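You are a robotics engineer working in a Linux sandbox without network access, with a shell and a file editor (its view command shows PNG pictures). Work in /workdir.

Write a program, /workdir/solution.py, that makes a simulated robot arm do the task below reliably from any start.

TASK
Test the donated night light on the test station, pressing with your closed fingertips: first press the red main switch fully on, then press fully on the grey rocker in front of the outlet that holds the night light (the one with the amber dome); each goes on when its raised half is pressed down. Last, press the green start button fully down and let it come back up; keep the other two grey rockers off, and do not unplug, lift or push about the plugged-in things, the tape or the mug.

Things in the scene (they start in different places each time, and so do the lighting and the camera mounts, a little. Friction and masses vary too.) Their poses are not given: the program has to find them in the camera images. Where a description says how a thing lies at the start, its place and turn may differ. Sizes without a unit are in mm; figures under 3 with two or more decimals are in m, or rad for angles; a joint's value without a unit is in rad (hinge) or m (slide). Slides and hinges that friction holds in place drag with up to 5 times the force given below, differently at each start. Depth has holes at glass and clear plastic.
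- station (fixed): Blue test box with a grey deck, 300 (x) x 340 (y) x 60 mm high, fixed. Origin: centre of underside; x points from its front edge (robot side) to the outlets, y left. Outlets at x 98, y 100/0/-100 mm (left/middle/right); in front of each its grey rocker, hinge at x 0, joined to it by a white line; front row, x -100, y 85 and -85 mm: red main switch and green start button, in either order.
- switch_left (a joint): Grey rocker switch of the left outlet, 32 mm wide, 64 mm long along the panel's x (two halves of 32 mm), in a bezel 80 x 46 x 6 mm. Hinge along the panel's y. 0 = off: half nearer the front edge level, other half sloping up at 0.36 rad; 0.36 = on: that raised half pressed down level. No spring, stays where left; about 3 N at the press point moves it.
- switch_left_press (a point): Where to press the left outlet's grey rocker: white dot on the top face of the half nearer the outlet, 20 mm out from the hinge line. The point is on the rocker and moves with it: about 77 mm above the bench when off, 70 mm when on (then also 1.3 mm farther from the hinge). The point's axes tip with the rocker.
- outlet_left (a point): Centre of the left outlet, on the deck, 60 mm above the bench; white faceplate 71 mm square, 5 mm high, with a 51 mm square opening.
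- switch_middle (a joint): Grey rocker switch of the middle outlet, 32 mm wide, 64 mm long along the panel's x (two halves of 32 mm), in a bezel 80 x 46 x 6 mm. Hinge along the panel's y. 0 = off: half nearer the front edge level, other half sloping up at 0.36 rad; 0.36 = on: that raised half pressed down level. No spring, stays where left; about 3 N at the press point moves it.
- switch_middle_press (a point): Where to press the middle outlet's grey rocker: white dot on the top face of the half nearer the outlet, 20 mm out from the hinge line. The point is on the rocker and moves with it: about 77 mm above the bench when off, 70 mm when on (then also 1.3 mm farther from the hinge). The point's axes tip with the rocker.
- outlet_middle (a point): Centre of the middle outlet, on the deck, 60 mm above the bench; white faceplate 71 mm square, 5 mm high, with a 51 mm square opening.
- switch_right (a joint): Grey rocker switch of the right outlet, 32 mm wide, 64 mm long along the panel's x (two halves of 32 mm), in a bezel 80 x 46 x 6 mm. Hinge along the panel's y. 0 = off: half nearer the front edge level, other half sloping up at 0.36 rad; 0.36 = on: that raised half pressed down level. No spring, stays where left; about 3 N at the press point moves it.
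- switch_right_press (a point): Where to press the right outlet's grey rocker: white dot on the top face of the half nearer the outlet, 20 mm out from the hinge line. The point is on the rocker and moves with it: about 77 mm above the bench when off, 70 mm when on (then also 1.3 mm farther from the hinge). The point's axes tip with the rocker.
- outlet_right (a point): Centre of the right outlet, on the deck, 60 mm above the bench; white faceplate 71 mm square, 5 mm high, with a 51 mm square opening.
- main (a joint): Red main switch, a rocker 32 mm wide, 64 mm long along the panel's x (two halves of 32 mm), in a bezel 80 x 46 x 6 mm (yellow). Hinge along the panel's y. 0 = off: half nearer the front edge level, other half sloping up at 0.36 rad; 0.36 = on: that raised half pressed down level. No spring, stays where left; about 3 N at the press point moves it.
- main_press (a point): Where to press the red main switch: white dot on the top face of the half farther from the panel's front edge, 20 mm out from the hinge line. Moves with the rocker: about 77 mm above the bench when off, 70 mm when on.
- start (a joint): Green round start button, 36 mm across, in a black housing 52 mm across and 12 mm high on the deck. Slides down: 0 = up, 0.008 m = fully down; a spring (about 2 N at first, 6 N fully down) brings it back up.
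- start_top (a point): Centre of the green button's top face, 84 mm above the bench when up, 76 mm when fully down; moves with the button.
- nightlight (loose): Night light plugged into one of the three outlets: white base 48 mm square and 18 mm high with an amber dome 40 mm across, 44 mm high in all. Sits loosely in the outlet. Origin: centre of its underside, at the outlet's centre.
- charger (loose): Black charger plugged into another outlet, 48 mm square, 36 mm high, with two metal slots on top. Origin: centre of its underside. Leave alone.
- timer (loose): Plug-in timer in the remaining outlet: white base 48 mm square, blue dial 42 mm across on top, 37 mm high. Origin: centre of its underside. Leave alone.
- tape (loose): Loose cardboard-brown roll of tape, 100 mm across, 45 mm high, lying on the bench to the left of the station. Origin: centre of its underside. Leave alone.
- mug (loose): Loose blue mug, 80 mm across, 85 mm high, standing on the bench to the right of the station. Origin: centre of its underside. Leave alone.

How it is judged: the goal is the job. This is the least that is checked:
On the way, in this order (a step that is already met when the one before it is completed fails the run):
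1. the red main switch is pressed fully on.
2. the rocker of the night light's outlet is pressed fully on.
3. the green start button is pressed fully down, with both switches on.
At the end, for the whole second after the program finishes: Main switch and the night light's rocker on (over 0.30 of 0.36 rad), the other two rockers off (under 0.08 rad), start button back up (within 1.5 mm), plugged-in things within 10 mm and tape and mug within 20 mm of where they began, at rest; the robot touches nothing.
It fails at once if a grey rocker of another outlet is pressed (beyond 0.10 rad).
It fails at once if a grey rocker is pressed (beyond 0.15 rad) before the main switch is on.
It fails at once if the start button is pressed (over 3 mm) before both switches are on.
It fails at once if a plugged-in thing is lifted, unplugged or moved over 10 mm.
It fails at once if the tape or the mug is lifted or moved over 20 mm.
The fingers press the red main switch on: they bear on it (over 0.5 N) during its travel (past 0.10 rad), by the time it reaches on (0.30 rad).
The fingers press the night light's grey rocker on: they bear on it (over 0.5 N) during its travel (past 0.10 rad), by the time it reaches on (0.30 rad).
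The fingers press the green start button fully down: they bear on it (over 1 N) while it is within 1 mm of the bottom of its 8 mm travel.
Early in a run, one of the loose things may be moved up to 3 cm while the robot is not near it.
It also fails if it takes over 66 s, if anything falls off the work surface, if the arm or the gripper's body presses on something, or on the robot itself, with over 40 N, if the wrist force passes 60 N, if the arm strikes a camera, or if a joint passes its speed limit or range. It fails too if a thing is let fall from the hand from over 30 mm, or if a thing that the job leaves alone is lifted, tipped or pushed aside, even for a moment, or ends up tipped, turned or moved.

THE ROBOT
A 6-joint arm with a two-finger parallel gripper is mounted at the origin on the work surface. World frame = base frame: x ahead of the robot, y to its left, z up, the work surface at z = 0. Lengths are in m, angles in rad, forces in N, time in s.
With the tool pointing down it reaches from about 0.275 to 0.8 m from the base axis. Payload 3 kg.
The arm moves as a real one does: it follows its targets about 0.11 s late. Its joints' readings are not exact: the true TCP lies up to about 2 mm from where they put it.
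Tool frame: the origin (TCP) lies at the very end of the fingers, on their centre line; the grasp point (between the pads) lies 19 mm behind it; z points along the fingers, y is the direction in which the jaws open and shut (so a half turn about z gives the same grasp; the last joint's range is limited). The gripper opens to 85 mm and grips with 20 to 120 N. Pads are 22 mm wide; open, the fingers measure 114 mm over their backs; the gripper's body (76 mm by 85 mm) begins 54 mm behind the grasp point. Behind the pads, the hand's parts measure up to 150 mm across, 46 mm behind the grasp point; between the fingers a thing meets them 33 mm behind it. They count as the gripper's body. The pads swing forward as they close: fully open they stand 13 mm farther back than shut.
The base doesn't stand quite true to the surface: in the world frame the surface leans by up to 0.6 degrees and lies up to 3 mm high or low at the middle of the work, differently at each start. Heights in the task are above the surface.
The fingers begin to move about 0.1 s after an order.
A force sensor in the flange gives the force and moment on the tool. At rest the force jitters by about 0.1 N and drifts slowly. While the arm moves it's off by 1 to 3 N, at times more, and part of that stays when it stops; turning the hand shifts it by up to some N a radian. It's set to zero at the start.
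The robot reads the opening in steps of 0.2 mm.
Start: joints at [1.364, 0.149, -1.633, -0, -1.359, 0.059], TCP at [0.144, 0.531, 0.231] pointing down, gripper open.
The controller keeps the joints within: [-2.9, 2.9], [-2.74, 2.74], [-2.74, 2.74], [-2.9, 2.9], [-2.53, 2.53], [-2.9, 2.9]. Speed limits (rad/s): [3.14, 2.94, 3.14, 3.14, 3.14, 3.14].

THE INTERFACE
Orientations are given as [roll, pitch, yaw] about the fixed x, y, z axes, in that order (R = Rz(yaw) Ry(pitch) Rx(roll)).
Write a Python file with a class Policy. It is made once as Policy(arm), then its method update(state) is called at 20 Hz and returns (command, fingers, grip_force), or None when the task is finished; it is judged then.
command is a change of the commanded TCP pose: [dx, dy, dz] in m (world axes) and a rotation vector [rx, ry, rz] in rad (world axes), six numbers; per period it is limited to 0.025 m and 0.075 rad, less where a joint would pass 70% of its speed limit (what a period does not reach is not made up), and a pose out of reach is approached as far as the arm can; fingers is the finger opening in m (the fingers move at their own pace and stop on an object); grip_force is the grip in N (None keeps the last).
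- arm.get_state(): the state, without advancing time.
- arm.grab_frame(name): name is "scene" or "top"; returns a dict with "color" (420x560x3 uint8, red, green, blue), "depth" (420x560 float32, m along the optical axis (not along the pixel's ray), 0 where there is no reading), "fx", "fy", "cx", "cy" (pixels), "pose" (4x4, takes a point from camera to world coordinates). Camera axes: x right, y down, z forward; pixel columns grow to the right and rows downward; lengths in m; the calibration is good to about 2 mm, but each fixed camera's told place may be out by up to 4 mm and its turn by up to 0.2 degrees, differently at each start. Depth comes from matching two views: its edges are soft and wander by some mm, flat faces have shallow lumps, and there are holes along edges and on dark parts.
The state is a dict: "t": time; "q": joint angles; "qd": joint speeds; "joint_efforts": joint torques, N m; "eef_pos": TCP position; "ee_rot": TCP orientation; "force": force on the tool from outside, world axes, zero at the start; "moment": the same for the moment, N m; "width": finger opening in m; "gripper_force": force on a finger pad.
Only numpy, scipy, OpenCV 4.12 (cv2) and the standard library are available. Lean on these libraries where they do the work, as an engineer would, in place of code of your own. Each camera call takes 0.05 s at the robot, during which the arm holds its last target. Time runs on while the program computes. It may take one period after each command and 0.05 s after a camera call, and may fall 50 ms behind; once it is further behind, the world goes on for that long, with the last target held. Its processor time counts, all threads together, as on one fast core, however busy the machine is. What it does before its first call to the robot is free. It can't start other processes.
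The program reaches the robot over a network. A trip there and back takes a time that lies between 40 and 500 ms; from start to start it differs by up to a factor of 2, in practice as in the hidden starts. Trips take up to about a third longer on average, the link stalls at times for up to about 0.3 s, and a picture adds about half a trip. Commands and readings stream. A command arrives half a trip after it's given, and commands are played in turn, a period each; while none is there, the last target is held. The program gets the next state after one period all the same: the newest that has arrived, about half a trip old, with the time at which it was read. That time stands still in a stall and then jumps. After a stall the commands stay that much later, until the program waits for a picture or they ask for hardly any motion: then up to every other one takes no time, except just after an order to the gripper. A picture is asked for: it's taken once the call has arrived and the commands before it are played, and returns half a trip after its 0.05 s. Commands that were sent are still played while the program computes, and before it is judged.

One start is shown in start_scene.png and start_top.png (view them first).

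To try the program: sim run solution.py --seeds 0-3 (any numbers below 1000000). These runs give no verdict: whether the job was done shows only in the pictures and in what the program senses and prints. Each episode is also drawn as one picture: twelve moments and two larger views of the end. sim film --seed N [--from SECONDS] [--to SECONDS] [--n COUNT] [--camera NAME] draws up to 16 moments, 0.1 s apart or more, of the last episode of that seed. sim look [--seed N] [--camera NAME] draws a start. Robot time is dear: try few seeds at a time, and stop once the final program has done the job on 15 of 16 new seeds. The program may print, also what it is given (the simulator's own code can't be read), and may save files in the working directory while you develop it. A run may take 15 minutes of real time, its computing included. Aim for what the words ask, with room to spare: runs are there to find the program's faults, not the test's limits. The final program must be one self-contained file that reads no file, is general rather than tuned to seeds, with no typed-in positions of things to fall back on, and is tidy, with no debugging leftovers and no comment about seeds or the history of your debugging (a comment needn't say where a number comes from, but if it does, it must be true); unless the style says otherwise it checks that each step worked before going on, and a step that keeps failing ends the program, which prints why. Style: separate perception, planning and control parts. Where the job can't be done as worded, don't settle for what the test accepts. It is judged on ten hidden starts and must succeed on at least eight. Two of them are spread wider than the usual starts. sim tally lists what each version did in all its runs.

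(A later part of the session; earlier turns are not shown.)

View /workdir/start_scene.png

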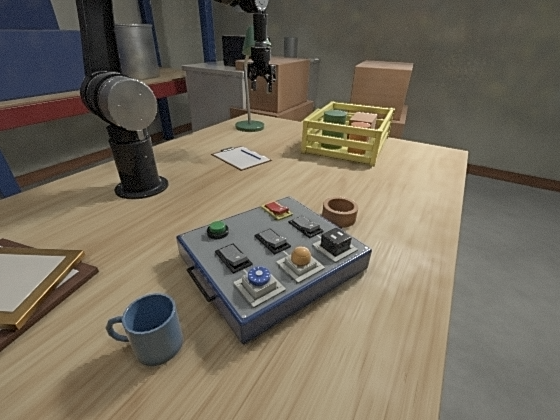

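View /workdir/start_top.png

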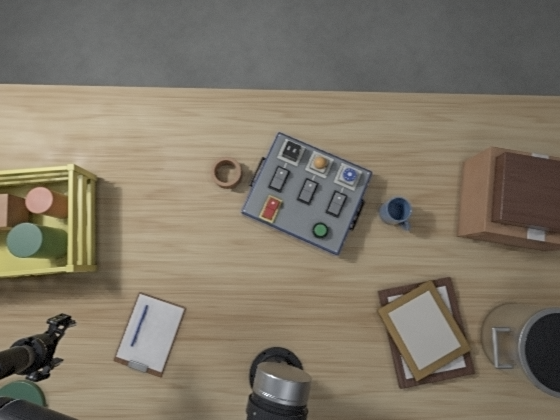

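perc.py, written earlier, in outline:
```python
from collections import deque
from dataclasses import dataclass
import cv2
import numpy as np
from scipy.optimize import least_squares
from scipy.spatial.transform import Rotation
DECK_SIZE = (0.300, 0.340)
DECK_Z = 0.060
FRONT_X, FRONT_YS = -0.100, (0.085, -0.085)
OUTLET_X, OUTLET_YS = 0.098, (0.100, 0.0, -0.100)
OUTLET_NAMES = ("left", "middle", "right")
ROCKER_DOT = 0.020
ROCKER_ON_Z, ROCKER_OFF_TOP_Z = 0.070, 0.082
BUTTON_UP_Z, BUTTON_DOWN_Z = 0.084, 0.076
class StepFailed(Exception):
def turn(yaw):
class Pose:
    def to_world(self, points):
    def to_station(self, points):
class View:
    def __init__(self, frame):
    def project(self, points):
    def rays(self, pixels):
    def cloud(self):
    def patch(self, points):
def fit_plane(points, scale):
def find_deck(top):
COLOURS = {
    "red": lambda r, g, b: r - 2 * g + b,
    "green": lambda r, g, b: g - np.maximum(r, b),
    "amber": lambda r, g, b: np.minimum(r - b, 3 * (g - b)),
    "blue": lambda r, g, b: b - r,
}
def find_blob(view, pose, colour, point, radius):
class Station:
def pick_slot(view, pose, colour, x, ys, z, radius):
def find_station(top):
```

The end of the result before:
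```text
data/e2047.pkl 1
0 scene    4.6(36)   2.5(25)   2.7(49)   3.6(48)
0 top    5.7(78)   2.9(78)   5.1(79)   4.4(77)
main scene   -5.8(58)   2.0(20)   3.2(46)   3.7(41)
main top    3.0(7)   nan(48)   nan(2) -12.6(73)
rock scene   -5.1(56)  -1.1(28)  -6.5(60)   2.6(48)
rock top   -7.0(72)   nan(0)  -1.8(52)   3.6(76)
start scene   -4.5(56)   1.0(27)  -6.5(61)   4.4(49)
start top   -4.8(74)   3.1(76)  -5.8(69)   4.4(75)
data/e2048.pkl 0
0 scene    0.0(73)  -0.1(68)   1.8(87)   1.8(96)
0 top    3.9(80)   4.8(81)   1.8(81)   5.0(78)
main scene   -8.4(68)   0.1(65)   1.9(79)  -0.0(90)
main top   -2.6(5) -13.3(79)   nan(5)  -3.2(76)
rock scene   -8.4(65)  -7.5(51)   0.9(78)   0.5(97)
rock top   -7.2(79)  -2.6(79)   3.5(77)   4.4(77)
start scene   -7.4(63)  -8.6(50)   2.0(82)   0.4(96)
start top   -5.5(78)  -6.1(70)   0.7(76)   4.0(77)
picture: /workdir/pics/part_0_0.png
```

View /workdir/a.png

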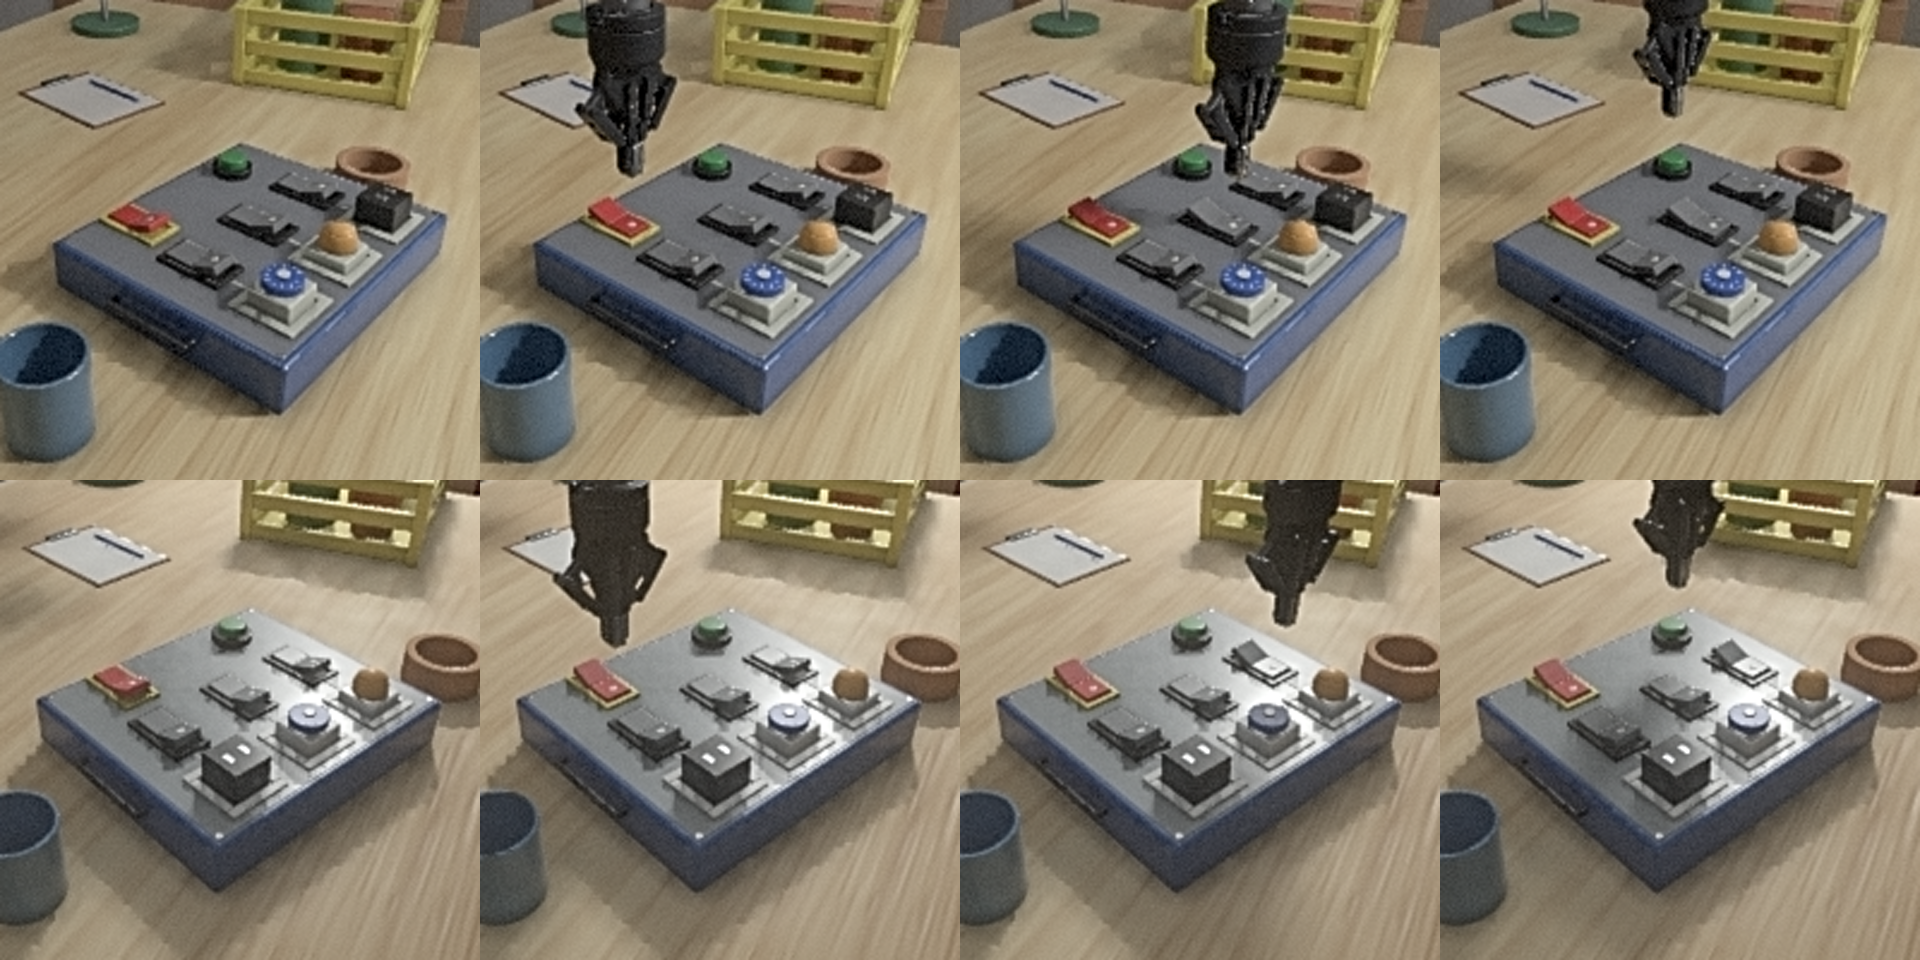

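```bash
cd /workdir; cat > t3.py <<'E'
from perc import *
import pickle,glob
np.set_printoptions(precision=1,suppress=True,linewidth=150)
rows=[]
for f in sorted(glob.glob('data/e*.pkl')):
    L,fr,o,yaw,my,out=pickle.load(open(f,'rb'));p=Pose(o,yaw);row=[]
    for k in('deck','main','rock','start'):
        c=[l for l in L if l[0]==k][-1][1]
        v=View(fr[k]['scene']);uv=v.project(c);x0,y0=(uv-[25,20]).astype(int);Z=10
        im=cv2.resize(fr[k]['scene']['color'][y0:y0+70,x0:x0+50,::-1],None,fx=Z,fy=Z,interpolation=2)
        px=lambda w:tuple(((v.project(w)-[x0,y0]+.5)*Z).astype(int).tolist())
        box=[c+turn(yaw)@[a*.011,b*.007,0] for a,b in((1,1),(1,-1),(-1,-1),(-1,1))]
        cv2.polylines(im,[np.array([px(b) for b in box])],True,(0,255,255),1)
        s=p.to_station(c)
        if k in('main','rock'):
            hx=s[0]-.022
            cv2.polylines(im,[np.array([px(p.to_world([hx+a,s[1]+b,.07])) for a,b in((0,.016),(0,-.016),(.032,-.016),(.032,.016))])],True,(0,255,0),1)
        row.append(im)
    rows.append(np.hstack(row))
cv2.imwrite('a.png',np.vstack(rows))
E
python3 t3.py; sim film --seed 1 --from 20 --to 36 --n 4
```

View /workdir/a.png

```text
picture: /workdir/pics/part_1_1.png
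```

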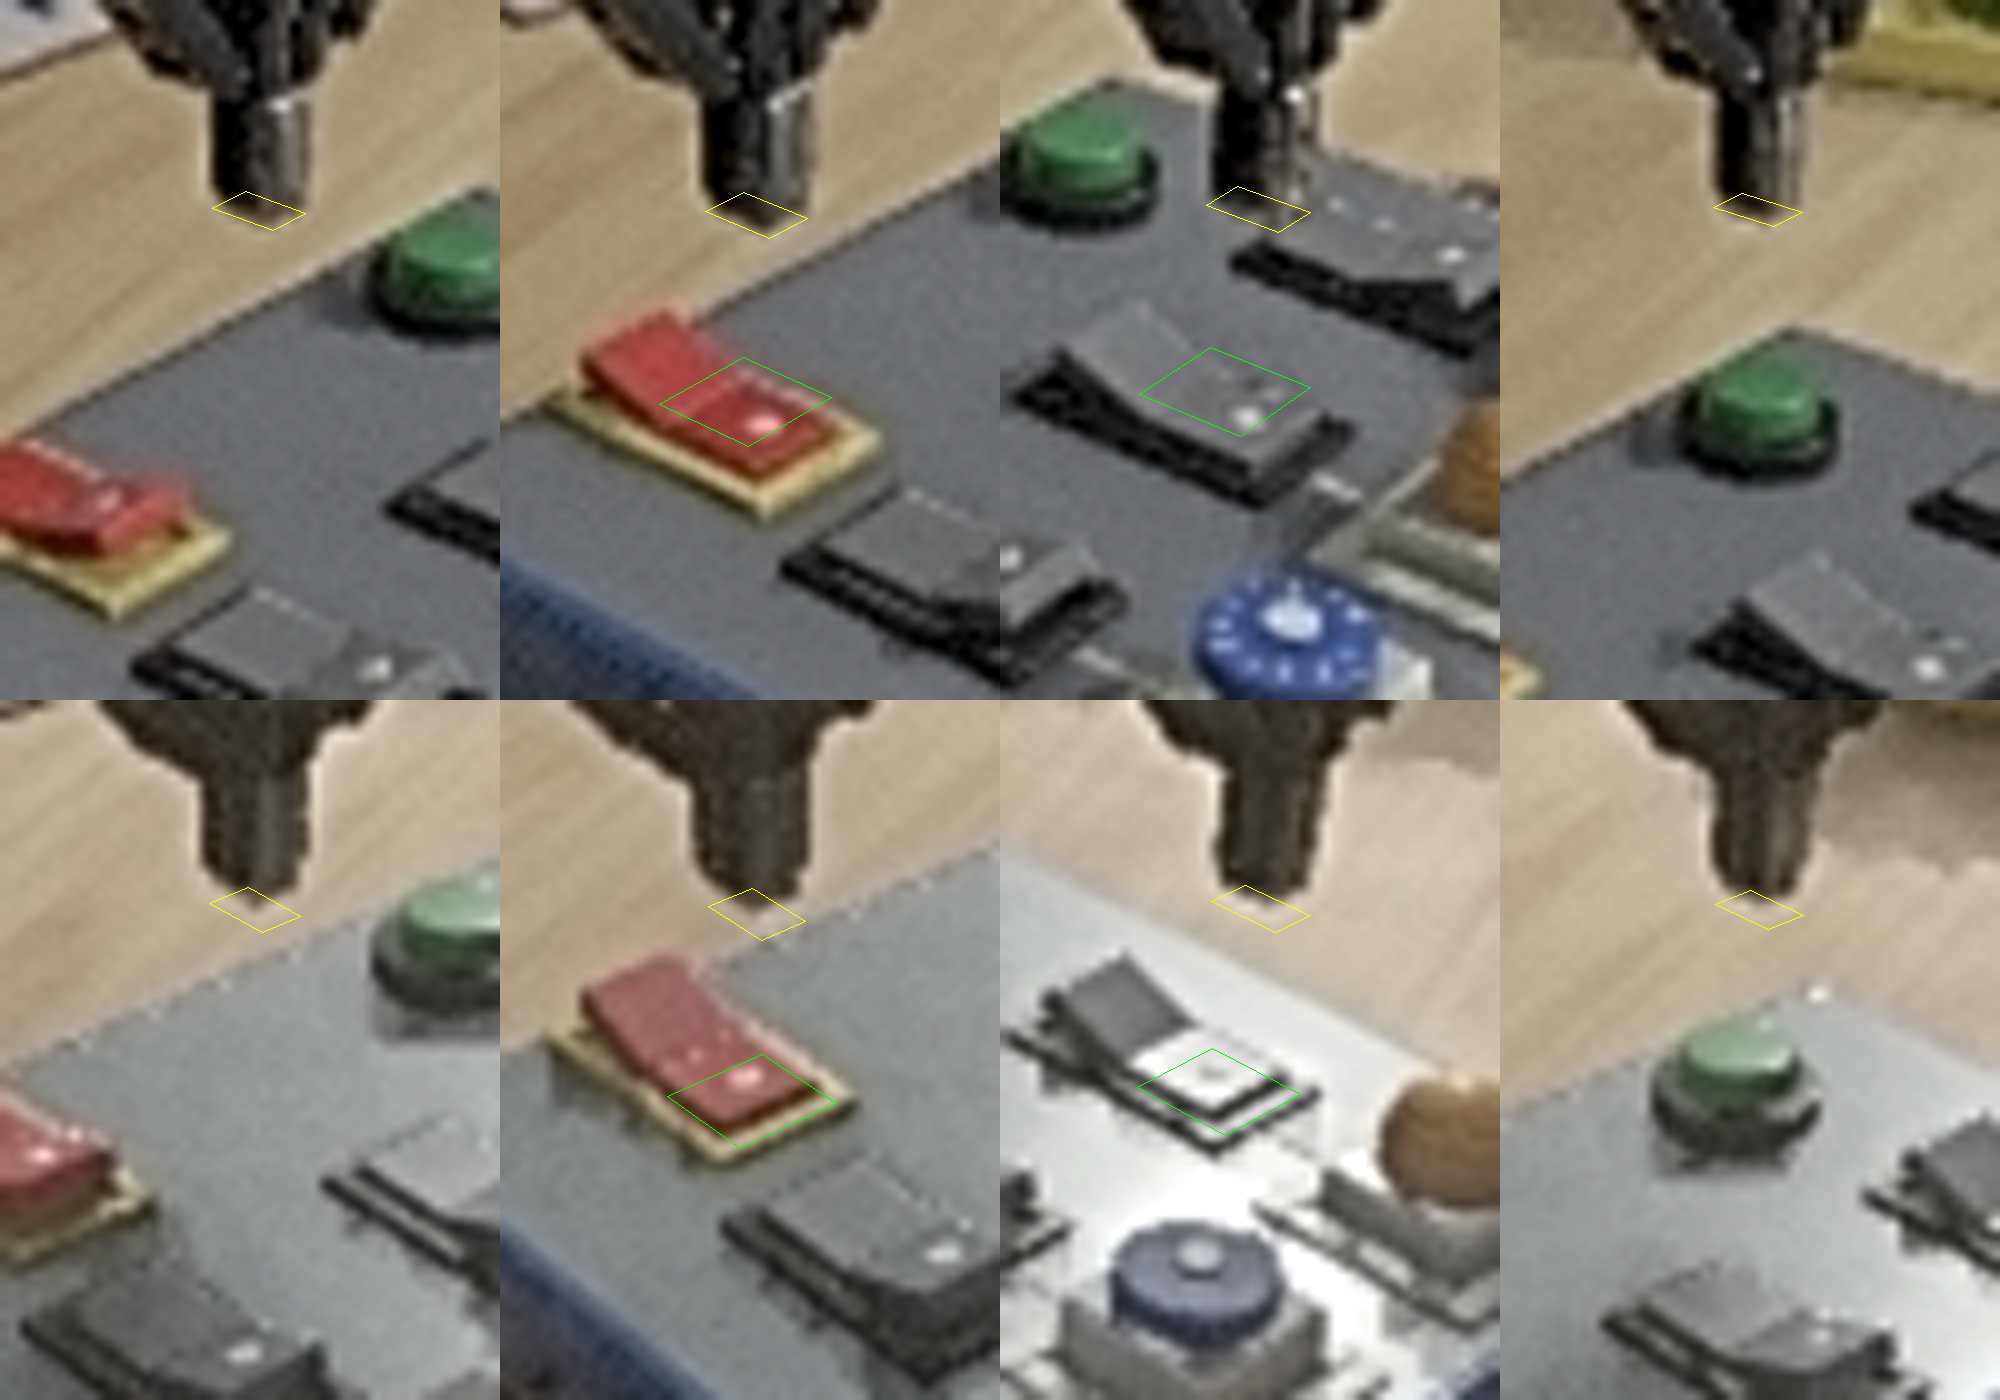

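```bash
cd /workdir; sim film --seed 1 --from 22.9 --to 36 --n 2; python3 -c "
import cv2,glob,os
f=max(glob.glob('pics/part_1_*'),key=os.path.getmtime);im=cv2.imread(f);print(im.shape);cv2.imwrite('a.png',cv2.resize(im,None,fx=1.7,fy=1.7,interpolation=2))"
cat > t4.py <<'E'
from perc import *
import pickle,glob
np.set_printoptions(precision=2,suppress=True,linewidth=150)
for f in sorted(glob.glob('data/c*.pkl')):
    st,fr=pickle.load(open(f,'rb'));S=find_station(View(fr['top',0]));print(f,S.pose)
    for n in('top','scene'):
        v=View(fr[n,0]);c=v.cloud();s=S.pose.to_station(c)
        b=c[(abs(c[:,2])<.03)&(abs(s[:,0])<.3)&(abs(s[:,1])<.4)][::5];pl=fit_plane(b,.003)
        d=c[(abs(c[:,2]-.06)<.02)&(abs(s[:,0])<.14)&(abs(s[:,1])<.16)];pd=fit_plane(d,.002)
        print('  ',n,v.eye,'tilt deg',np.degrees(pl[:2]),'z',(pl@[*S.pose.origin[:2],1]*1e3).round(1),'deck',np.degrees(pd[:2]),(pd@[*S.pose.origin[:2],1]*1e3).round(1))
E
python3 t4.py
```

View /workdir/a.png

```text
picture: /workdir/pics/part_2_1.png
(900, 1200, 3)
data/c0_867.pkl Pose(origin=array([ 0.55, -0.15,  0.  ]), yaw=np.float64(0.06149748030650614))
   top [ 0.31 -0.01  1.25] tilt deg [0.51 0.01] z 1.2 deck [0.79 0.06] 62.6
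   scene [ 0.84 -0.56  0.49] tilt deg [0.59 0.09] z -3.3 deck [0.91 0.33] 58.1
data/c1_868.pkl Pose(origin=array([0.58, 0.06, 0.  ]), yaw=np.float64(-0.21534022309591289))
   top [ 0.31 -0.01  1.25] tilt deg [-0.52  0.18] z -3.2 deck [-0.15  0.15] 58.1
   scene [ 0.83 -0.57  0.47] tilt deg [-0.47  0.09] z -3.2 deck [0.27 0.3 ] 58.8
data/c2_864.pkl Pose(origin=array([0.57, 0.04, 0.  ]), yaw=np.float64(-0.3525657495606011))
   top [ 0.32 -0.03  1.23] tilt deg [0.01 0.39] z 3.0 deck [0.14 0.16] 64.4
   scene [ 0.83 -0.55  0.5 ] tilt deg [-0.23  0.47] z 9.1 deck [0.13 0.46] 70.2
data/c3_865.pkl Pose(origin=array([0.59, 0.02, 0.  ]), yaw=np.float64(-0.20574720443731265))
   top [ 0.31 -0.    1.25] tilt deg [0.22 0.4 ] z -2.0 deck [0.54 0.24] 59.6
   scene [ 0.85 -0.55  0.49] tilt deg [0.1 0.6] z -2.3 deck [0.35 0.63] 59.1
data/c4_1600.pkl Pose(origin=array([ 0.58, -0.08,  0.  ]), yaw=np.float64(-0.6065472380653985))
   top [ 0.31 -0.02  1.26] tilt deg [-0.39 -0.14] z -1.9 deck [-0.06 -0.75] 59.5
   scene [ 0.85 -0.53  0.49] tilt deg [-0.44 -0.05] z 3.6 deck [-0.14 -0.05] 64.6
data/c5_1602.pkl Pose(origin=array([ 0.54, -0.04,  0.  ]), yaw=np.float64(0.012146337065646027))
   top [ 0.31 -0.01  1.24] tilt deg [-0.06  0.54] z 3.8 deck [0.36 0.77] 64.4
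   scene [ 0.83 -0.57  0.49] tilt deg [-0.14  0.43] z -1.9 deck [0.36 0.68] 59.6
```

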